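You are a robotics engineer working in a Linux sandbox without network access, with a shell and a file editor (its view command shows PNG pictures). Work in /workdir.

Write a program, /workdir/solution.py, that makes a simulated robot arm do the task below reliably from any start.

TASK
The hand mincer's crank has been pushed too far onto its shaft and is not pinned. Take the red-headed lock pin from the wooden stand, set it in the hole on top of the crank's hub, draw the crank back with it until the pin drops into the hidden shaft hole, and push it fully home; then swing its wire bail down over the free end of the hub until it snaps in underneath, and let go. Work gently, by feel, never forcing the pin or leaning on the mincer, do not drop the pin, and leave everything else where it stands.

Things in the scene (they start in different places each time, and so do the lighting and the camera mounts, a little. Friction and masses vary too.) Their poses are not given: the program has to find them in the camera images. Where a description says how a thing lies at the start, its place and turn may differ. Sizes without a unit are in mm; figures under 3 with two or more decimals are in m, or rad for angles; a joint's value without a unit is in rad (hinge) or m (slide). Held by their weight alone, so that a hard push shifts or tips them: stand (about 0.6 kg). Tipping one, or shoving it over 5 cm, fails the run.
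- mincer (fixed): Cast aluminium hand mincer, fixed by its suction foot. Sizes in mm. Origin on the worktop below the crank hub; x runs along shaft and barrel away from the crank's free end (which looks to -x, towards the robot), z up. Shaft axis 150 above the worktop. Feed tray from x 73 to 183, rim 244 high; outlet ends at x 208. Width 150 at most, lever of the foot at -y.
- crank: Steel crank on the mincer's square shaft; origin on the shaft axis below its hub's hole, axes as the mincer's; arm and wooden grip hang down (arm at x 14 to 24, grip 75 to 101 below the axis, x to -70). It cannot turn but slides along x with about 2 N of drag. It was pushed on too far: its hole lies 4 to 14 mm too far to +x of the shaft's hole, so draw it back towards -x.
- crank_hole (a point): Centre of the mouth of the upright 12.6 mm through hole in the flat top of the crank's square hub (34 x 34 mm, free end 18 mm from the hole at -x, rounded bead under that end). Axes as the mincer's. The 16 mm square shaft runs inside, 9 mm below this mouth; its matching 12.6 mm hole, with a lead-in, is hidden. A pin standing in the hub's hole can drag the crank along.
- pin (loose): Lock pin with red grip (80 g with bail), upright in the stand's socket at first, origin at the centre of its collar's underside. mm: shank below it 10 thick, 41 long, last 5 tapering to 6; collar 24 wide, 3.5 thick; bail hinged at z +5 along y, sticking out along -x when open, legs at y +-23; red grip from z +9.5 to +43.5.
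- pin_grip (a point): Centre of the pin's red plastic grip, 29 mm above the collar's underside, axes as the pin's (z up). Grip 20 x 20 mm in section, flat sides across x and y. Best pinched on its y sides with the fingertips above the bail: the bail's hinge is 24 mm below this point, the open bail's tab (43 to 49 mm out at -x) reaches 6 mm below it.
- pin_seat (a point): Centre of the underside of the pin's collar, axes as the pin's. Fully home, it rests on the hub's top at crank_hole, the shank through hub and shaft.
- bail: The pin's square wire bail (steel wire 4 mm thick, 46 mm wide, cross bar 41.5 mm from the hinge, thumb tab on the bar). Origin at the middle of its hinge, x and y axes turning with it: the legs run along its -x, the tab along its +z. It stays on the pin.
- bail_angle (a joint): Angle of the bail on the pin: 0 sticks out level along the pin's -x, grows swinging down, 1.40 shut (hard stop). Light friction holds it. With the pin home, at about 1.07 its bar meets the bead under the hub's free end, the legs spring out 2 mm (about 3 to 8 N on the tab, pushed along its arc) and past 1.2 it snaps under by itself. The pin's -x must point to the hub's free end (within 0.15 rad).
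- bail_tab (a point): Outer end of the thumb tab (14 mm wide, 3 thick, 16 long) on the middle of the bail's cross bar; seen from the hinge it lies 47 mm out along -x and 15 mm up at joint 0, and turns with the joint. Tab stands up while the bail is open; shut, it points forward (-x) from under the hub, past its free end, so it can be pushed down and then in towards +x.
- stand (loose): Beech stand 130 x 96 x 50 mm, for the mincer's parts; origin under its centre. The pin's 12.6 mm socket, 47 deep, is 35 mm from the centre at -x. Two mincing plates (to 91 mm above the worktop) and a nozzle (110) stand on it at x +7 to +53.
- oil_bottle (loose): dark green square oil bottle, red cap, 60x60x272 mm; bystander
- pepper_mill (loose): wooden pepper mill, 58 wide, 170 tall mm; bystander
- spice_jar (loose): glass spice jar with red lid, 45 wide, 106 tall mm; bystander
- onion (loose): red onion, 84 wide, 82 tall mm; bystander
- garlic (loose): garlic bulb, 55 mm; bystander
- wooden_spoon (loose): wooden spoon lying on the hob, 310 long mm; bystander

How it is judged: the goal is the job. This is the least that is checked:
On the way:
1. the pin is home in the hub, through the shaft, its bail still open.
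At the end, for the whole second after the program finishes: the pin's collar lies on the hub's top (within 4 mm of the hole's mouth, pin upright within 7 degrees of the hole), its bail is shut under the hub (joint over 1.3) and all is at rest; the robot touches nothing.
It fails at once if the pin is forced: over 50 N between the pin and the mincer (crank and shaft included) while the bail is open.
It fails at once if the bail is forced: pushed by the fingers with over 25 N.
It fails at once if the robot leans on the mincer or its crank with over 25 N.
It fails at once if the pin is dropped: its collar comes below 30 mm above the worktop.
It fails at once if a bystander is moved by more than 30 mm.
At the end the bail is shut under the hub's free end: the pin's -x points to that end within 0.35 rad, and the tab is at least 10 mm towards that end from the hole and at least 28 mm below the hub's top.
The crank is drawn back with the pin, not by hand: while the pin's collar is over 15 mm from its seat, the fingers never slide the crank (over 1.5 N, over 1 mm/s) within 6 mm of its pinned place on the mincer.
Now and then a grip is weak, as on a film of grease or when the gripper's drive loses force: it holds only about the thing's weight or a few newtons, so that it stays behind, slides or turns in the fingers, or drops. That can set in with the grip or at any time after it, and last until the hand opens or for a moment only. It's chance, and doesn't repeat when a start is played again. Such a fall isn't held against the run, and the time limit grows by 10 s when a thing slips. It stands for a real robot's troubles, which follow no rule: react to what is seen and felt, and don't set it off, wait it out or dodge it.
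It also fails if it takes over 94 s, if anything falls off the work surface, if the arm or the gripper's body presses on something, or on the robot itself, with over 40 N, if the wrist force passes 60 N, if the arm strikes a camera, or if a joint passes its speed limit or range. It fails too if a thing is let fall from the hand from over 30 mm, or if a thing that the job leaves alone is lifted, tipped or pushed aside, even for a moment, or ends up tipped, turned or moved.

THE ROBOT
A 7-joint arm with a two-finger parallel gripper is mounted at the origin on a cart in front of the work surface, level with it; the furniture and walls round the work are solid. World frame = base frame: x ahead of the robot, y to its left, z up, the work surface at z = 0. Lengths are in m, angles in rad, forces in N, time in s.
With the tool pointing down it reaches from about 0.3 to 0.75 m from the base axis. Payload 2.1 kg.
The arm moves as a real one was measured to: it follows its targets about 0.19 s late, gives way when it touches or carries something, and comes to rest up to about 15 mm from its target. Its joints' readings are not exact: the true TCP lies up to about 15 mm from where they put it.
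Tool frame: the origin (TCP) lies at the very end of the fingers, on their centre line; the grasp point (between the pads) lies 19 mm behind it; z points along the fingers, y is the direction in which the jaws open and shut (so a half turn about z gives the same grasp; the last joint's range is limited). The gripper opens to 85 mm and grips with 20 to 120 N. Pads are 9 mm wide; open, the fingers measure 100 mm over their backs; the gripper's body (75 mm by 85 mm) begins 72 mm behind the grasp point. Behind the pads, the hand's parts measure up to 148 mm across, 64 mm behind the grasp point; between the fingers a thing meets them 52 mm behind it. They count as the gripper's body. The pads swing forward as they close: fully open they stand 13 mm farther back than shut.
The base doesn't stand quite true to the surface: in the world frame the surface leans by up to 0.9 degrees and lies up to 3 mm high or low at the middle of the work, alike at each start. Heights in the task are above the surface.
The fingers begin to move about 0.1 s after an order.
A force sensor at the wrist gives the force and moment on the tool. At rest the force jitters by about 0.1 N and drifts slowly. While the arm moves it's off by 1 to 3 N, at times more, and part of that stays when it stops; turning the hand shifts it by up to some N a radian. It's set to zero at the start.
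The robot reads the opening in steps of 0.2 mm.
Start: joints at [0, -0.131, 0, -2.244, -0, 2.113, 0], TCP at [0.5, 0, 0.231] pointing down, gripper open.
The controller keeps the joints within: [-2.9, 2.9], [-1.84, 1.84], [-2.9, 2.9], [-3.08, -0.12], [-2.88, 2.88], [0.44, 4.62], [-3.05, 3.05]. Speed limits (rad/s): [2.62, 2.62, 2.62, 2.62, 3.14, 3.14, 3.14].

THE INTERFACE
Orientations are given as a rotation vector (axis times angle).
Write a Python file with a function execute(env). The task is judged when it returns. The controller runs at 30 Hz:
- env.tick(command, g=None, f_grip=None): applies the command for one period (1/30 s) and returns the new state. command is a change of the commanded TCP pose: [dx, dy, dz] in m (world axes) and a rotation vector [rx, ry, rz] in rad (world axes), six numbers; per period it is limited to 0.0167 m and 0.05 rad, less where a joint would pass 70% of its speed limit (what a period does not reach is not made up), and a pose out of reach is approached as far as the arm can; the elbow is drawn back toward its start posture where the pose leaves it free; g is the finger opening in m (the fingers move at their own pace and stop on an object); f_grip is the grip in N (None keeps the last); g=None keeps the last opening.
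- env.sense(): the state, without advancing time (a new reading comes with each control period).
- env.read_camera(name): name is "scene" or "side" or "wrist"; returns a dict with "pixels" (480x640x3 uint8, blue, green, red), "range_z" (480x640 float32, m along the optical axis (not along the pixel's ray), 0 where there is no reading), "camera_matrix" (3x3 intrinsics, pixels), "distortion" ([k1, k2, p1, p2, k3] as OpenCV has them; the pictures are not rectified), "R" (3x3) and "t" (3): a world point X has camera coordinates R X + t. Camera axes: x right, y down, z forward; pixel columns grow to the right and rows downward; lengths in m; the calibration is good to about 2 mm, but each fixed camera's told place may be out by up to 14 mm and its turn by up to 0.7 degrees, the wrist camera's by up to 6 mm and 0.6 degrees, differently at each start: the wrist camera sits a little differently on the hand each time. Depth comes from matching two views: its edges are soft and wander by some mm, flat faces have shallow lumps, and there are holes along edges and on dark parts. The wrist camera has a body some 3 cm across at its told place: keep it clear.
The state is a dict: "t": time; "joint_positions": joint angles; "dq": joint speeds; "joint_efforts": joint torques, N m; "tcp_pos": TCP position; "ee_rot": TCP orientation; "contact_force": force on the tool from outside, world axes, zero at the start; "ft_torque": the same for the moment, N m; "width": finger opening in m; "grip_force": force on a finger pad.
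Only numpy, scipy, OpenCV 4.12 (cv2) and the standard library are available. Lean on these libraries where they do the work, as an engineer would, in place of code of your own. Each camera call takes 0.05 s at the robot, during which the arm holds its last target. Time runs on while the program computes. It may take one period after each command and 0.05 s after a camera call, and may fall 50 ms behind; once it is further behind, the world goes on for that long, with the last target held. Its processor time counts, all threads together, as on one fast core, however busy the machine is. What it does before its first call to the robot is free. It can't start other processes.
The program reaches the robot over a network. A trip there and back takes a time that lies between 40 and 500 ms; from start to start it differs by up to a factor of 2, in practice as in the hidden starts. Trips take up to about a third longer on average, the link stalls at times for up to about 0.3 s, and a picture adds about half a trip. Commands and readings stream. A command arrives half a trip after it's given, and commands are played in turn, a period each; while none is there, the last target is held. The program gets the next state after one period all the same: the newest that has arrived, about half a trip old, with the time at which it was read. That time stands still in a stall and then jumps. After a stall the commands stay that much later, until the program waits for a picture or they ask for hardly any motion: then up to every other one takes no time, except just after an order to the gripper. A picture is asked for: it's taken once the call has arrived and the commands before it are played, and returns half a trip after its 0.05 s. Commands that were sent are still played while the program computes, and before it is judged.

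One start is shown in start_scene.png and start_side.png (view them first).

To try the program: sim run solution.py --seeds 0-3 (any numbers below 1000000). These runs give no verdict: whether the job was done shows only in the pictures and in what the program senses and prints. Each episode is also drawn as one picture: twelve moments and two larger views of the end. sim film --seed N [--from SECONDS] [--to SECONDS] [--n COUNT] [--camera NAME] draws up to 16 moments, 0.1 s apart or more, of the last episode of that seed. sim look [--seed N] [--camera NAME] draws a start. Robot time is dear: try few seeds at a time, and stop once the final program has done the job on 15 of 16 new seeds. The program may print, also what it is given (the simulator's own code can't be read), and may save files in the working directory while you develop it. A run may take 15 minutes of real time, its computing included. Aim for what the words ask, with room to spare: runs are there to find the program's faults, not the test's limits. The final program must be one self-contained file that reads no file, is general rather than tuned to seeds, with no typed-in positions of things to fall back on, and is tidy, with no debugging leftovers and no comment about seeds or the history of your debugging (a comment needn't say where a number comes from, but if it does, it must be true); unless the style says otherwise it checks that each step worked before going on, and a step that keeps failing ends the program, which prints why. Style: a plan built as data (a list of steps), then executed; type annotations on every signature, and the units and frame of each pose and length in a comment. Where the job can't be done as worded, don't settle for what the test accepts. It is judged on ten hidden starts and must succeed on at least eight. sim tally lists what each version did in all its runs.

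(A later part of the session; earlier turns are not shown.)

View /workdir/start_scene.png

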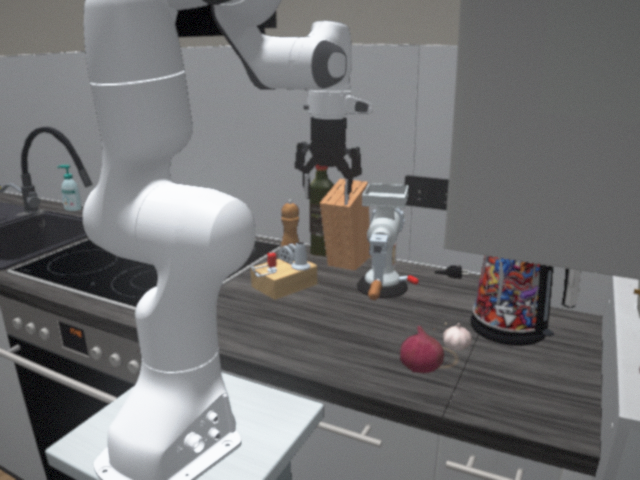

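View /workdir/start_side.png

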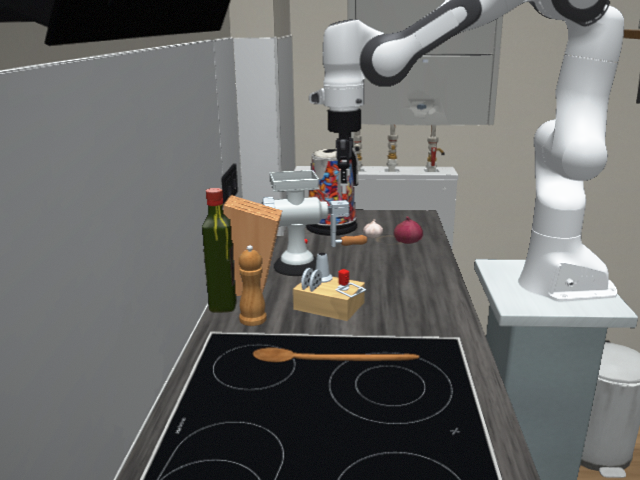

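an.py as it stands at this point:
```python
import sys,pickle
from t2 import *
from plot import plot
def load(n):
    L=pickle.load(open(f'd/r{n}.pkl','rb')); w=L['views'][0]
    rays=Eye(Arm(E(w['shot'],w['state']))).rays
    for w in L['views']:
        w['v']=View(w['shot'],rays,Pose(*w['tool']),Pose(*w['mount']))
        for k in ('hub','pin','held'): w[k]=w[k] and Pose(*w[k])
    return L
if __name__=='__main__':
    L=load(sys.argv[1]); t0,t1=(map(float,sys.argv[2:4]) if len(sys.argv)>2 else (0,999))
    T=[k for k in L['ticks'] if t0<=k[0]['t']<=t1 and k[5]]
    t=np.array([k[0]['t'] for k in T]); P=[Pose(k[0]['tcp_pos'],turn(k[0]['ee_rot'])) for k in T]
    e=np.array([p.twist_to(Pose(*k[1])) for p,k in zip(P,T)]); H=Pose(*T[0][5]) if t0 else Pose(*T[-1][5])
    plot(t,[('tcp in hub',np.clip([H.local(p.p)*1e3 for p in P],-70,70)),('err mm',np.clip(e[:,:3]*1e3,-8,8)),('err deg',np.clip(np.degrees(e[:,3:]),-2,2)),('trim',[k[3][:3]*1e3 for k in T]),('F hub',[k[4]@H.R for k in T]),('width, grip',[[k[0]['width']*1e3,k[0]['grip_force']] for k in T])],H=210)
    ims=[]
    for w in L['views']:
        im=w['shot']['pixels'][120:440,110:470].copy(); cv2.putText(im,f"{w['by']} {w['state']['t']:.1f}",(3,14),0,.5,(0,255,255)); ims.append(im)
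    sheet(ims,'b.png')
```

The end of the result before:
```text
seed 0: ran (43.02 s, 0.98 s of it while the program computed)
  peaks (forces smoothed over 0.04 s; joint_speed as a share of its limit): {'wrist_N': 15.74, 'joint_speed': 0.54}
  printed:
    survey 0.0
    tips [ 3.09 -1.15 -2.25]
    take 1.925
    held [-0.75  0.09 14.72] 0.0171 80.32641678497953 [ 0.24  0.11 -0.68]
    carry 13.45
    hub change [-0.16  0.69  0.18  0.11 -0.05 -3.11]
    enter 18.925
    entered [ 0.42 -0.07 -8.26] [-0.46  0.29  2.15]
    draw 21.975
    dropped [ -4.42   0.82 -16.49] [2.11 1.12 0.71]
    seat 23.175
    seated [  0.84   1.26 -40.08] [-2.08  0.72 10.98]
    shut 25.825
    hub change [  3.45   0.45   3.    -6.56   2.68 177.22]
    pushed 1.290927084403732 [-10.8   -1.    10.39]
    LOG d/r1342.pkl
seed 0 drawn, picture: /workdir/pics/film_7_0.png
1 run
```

```bash
cd /workdir; python3 an.py 1342
```

View /workdir/a.png

View /workdir/b.png

View /workdir/pics/film_7_0.png

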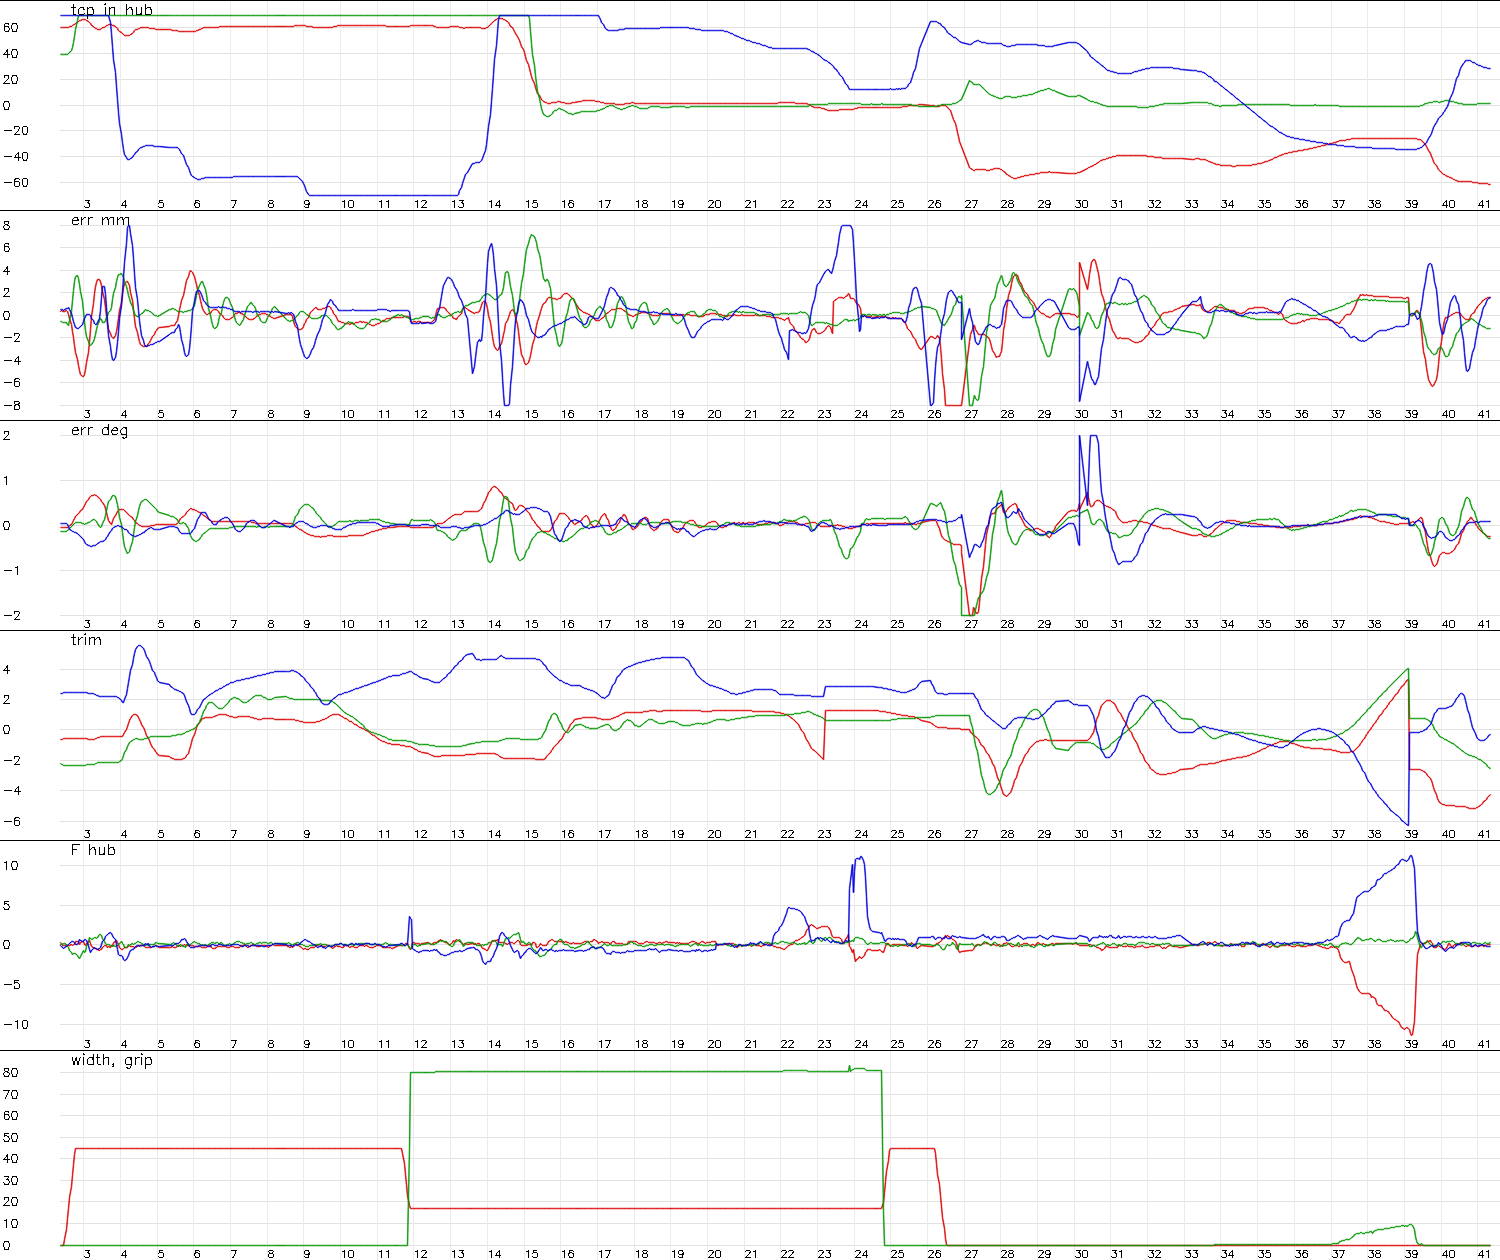

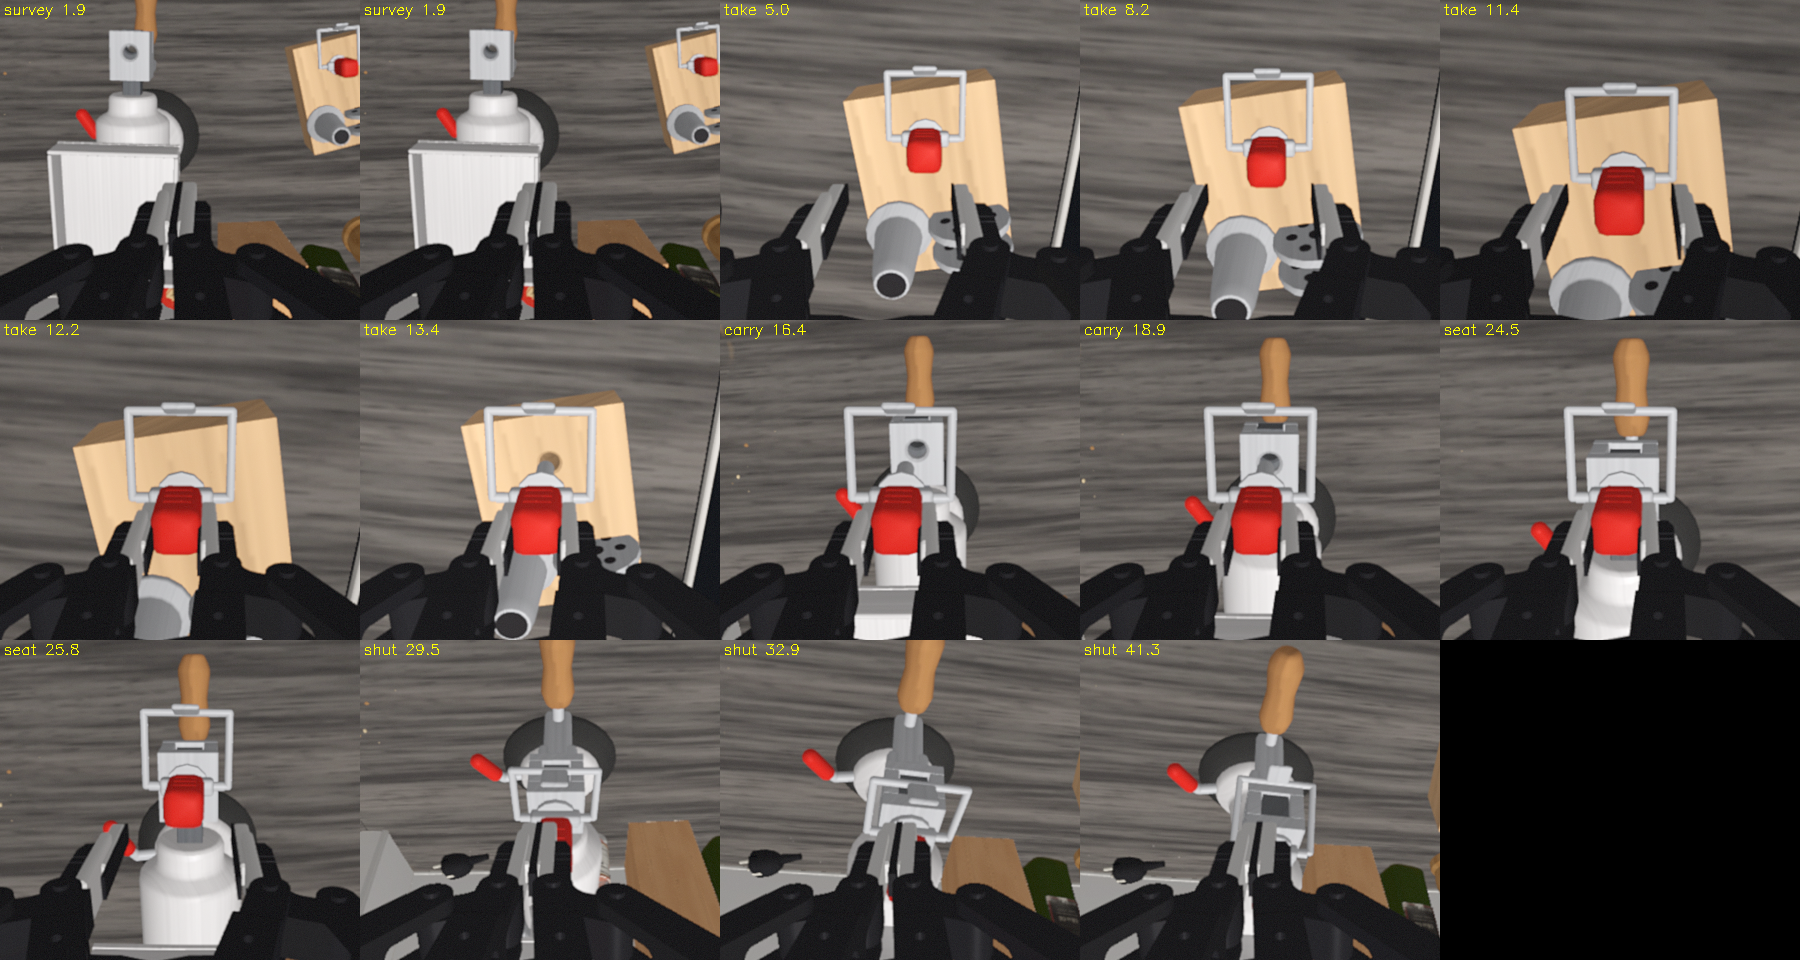

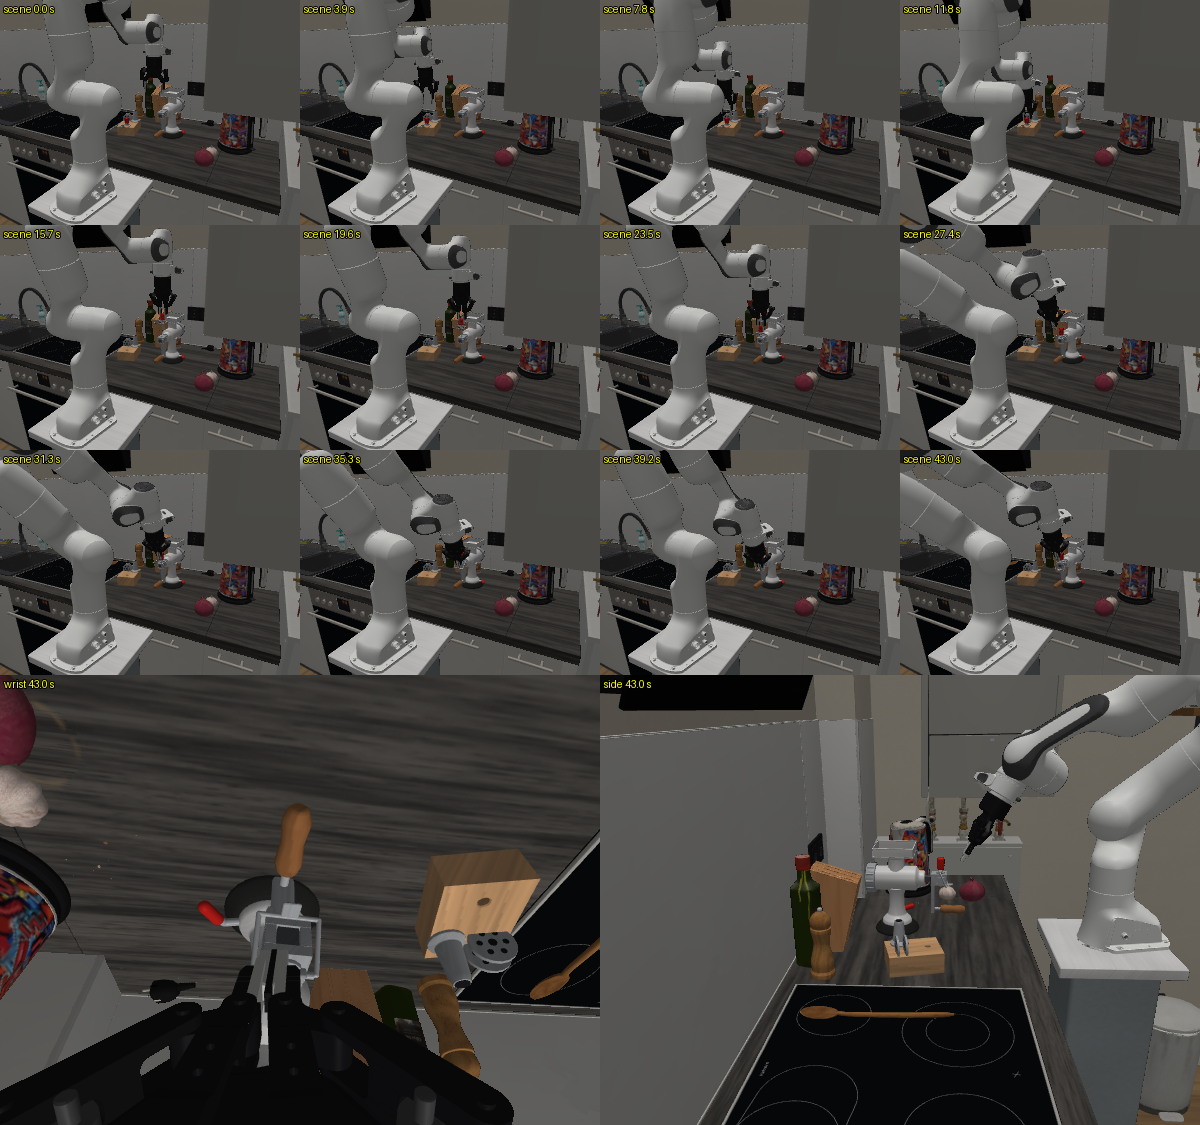

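```bash
cd /workdir; cat > t3.py <<'E'
from an import *
L=load(1342); V=L['views']; ims=[]
for i in (4,5,6,7,8,9,10,11,13):
    w=V[i]; v=w['v']
    if i<7: P=v.tool@V[6]['held'] if i>4 else w['pin']; pts=np.vstack([BP,TP,[[.003*np.cos(a),.003*np.sin(a),-.041] for a in np.arange(0,6.3,.6)],[[.012*np.cos(a),.012*np.sin(a),.0035] for a in np.arange(0,6.3,.3)]])
    else: P=refine_hub(v,w['hub']); pts=hub_outline()[0]; print(i,w['hub'].local(P.p)*1e3,yaw(P),yaw(w['hub']))
    ims.append(crop(v,P,pts,75,4))
sheet(ims,n=3)
for k in L['ticks'][::30]: print(round(k[0]['t'],1),k[0]['joint_positions'])
v=V[6]['v']; T=(v.tool@V[6]['held']).local(v.points[v.valid&ndimage.binary_erosion(v.red,iterations=2)])*1e3; T=T[np.linalg.norm(T,axis=1)<60]
for z in range(8,46,2):
    m=(abs(T[:,2]-z)<1)&(abs(T[:,1])<5)&(T[:,0]<-4); print(z,m.sum(),np.median(T[m,0]) if m.any() else '')
for x in range(-10,12,2):
    m=(abs(T[:,0]-x)<1)&(abs(T[:,1])<4)&(T[:,2]>36); print('x',x,m.sum(),np.median(T[m,2]) if m.any() else '')
E
python3 t3.py
```

View /workdir/a.png

```text
7 [-2.78  3.63 -0.41] -1.3 -2.5
8 [-0.17  0.68  0.19] -1.5 -1.3
9 [-1.18  1.64  1.01] -1.5 -1.5
10 [-0.66  0.31  0.64] -1.5 -1.5
11 [3.55 0.5  2.88] 8.7 -1.5
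Traceback (most recent call last):
  File "/workdir/t3.py", line 6, in <module>
    else: P=refine_hub(v,w['hub']); pts=hub_outline()[0]; print(i,w['hub'].local(P.p)*1e3,yaw(P),yaw(w['hub']))
            ~~~~~~~~~~^^^^^^^^^^^^
  File "<string>", line 305, in refine_hub
t2.StepFailed: the hub's top is not where it was expected
```

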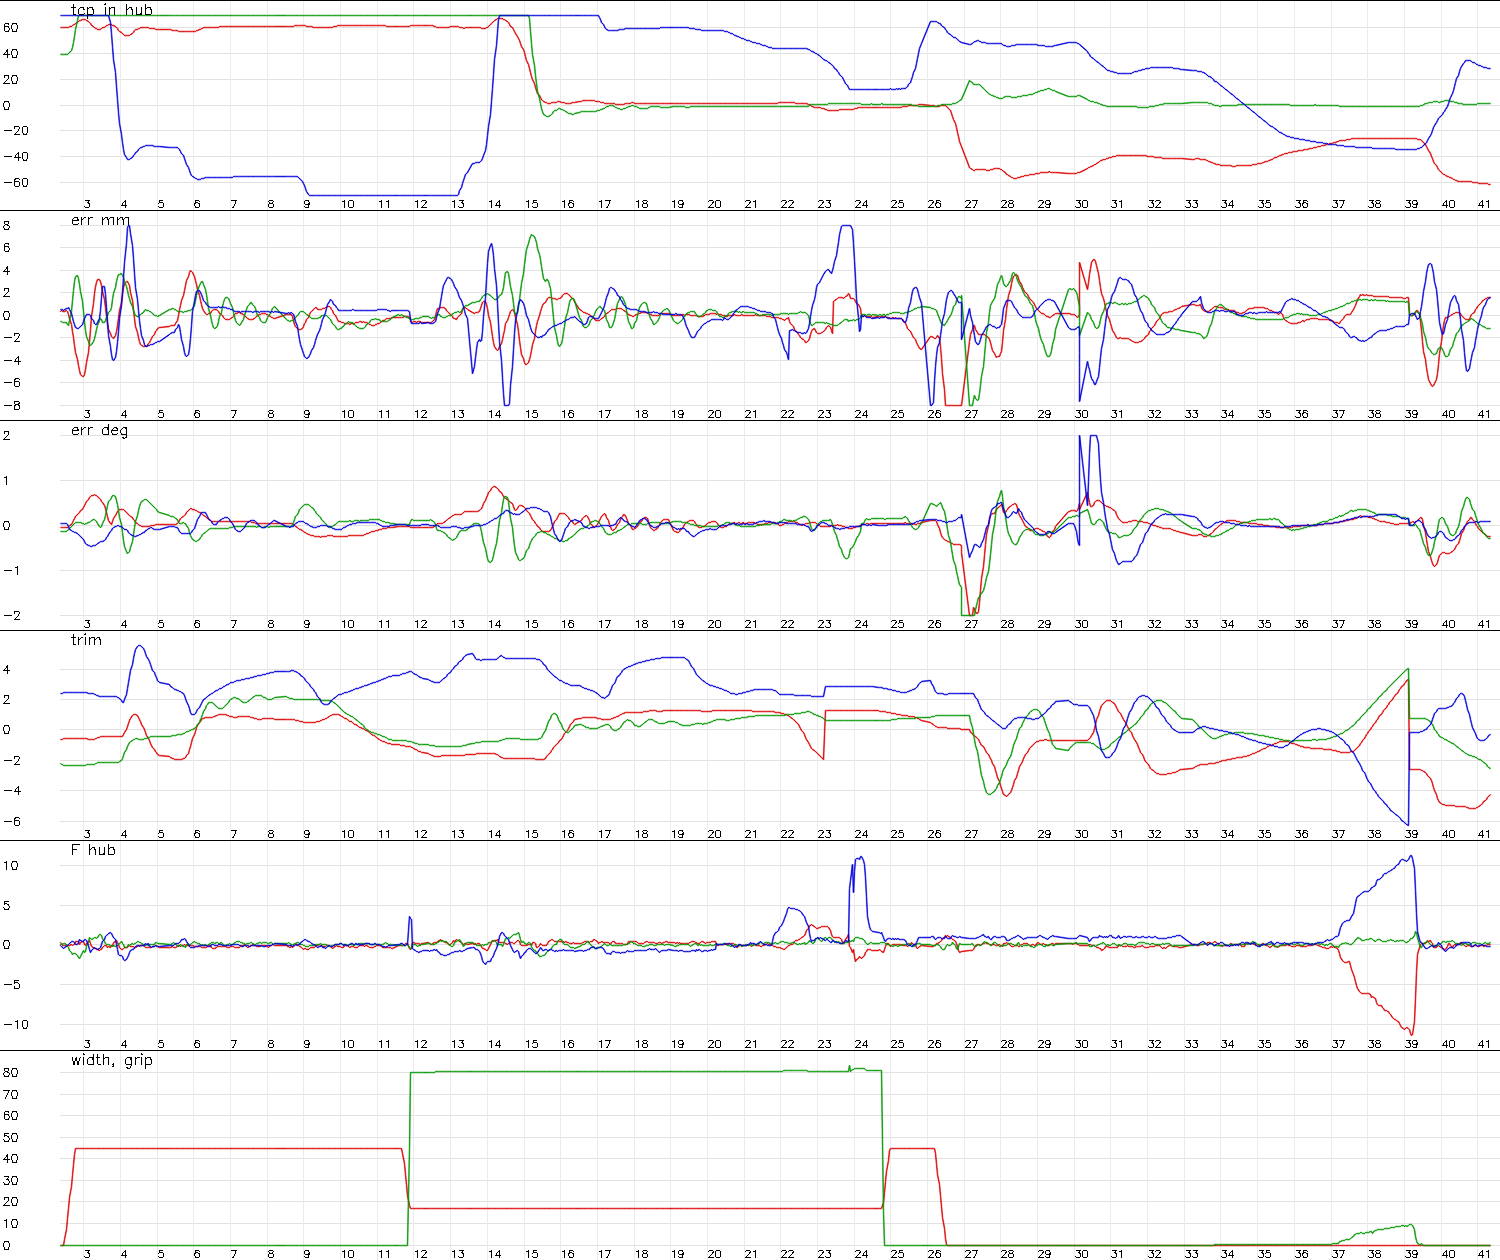

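```bash
cd /workdir; sed -i "s/else: P=refine_hub(v,w\['hub'\]);/else: P=refine_hub(v,w['hub']) if i<12 else V[11]['hub'];/" t3.py; python3 t3.py
```

View /workdir/a.png

```text
7 [-2.78  3.63 -0.41] -1.3 -2.5
8 [-0.17  0.68  0.19] -1.5 -1.3
9 [-1.18  1.64  1.01] -1.5 -1.5
10 [-0.66  0.31  0.64] -1.5 -1.5
11 [3.55 0.5  2.88] 8.7 -1.5
13 [-3.58  0.14 -2.88] -1.5 8.7
0.2 [ 0.   -0.13 -0.   -2.24 -0.    2.11  0.  ]
1.2 [-0.02 -0.23 -0.02 -2.01 -0.    1.78 -0.03]
2.6 [-0.02 -0.22 -0.01 -2.01 -0.    1.79 -0.04]
3.6 [ 0.14 -0.22  0.17 -2.26  0.    2.08  0.19]
4.6 [ 0.17 -0.05  0.14 -2.42 -0.03  2.41  0.22]
5.8 [ 0.21 -0.02  0.11 -2.43 -0.02  2.45  0.22]
6.8 [ 0.24  0.01  0.08 -2.42 -0.02  2.47  0.22]
7.8 [ 0.26  0.01  0.06 -2.42 -0.02  2.47  0.22]
9.1 [ 0.27  0.03  0.05 -2.44 -0.02  2.52  0.22]
10.1 [ 0.28  0.11  0.04 -2.44 -0.02  2.6   0.22]
11.1 [ 0.29  0.11  0.03 -2.44 -0.02  2.6   0.22]
12.2 [ 0.29  0.11  0.02 -2.44 -0.02  2.59  0.22]
13.3 [ 0.29  0.01  0.02 -2.43 -0.02  2.48  0.22]
14.5 [ 0.3  -0.21  0.02 -2.25 -0.02  2.09  0.22]
15.5 [ 0.07 -0.35 -0.2  -2.39 -0.09  2.08 -0.04]
16.6 [ 0.01 -0.35 -0.16 -2.4  -0.08  2.09 -0.06]
17.6 [-0.03 -0.32 -0.12 -2.44 -0.06  2.16 -0.09]
18.6 [-0.06 -0.33 -0.09 -2.44 -0.04  2.16 -0.1 ]
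19.7 [-0.09 -0.32 -0.06 -2.44 -0.03  2.16 -0.11]
20.7 [-0.1  -0.32 -0.05 -2.45 -0.03  2.17 -0.11]
21.7 [-0.11 -0.31 -0.04 -2.47 -0.03  2.2  -0.11]
22.7 [-0.12 -0.31 -0.03 -2.47 -0.02  2.21 -0.11]
23.7 [-0.13 -0.28 -0.02 -2.5  -0.02  2.26 -0.11]
24.8 [-0.13 -0.27 -0.02 -2.52 -0.02  2.29 -0.11]
25.8 [-0.13 -0.31 -0.02 -2.47 -0.02  2.19 -0.11]
26.9 [-0.14 -0.7  -0.06 -2.92  0.04  2.63 -0.2 ]
28.1 [-0.45 -0.89  0.4  -3.07  0.8   2.68 -0.72]
29.1 [-0.48 -0.91  0.43 -3.06  0.84  2.63 -0.75]
30.4 [-0.49 -0.85  0.4  -3.04  0.89  2.66 -0.92]
31.4 [-0.45 -0.71  0.3  -3.    0.92  2.7  -1.11]
32.4 [-0.45 -0.74  0.31 -3.01  0.92  2.7  -1.08]
33.7 [-0.45 -0.73  0.31 -3.01  0.93  2.7  -1.09]
34.7 [-0.39 -0.64  0.29 -3.03  1.04  2.8  -1.19]
35.7 [-0.3  -0.51  0.24 -2.99  1.19  2.92 -1.33]
36.7 [-0.27 -0.45  0.22 -2.96  1.25  2.95 -1.39]
37.7 [-0.24 -0.4   0.21 -2.94  1.31  2.98 -1.45]
38.7 [-0.24 -0.4   0.2  -2.94  1.32  2.99 -1.45]
39.7 [-0.27 -0.48  0.21 -2.98  1.16  2.92 -1.31]
40.7 [-0.52 -0.85  0.36 -3.05  0.95  2.59 -1.11]
8 0 
10 0 
12 0 
14 0 
16 1 -10.5313492012664
18 30 -10.900269776895648
20 51 -10.950640761159931
22 40 -10.851479773042648
24 42 -10.941416537504338
26 57 -10.820645827310827
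28 52 -10.768262210866716
30 41 -10.896601687529422
32 61 -10.83848290795637
34 45 -10.749874681187617
36 72 -10.72611293602271
38 85 -10.421155362861239
40 168 -9.284594624838064
42 291 -6.542463323695741
44 15 -5.56698828283003
x -10 185 39.28895069817909
x -8 122 41.17481493502143
x -6 107 41.96023451885283
x -4 101 42.1067998364217
x -2 101 42.053292895199085
x 0 102 42.19562137775538
x 2 91 42.143384815383186
x 4 83 42.026206989685505
x 6 45 40.91854647487277
x 8 0 
x 10 0
```

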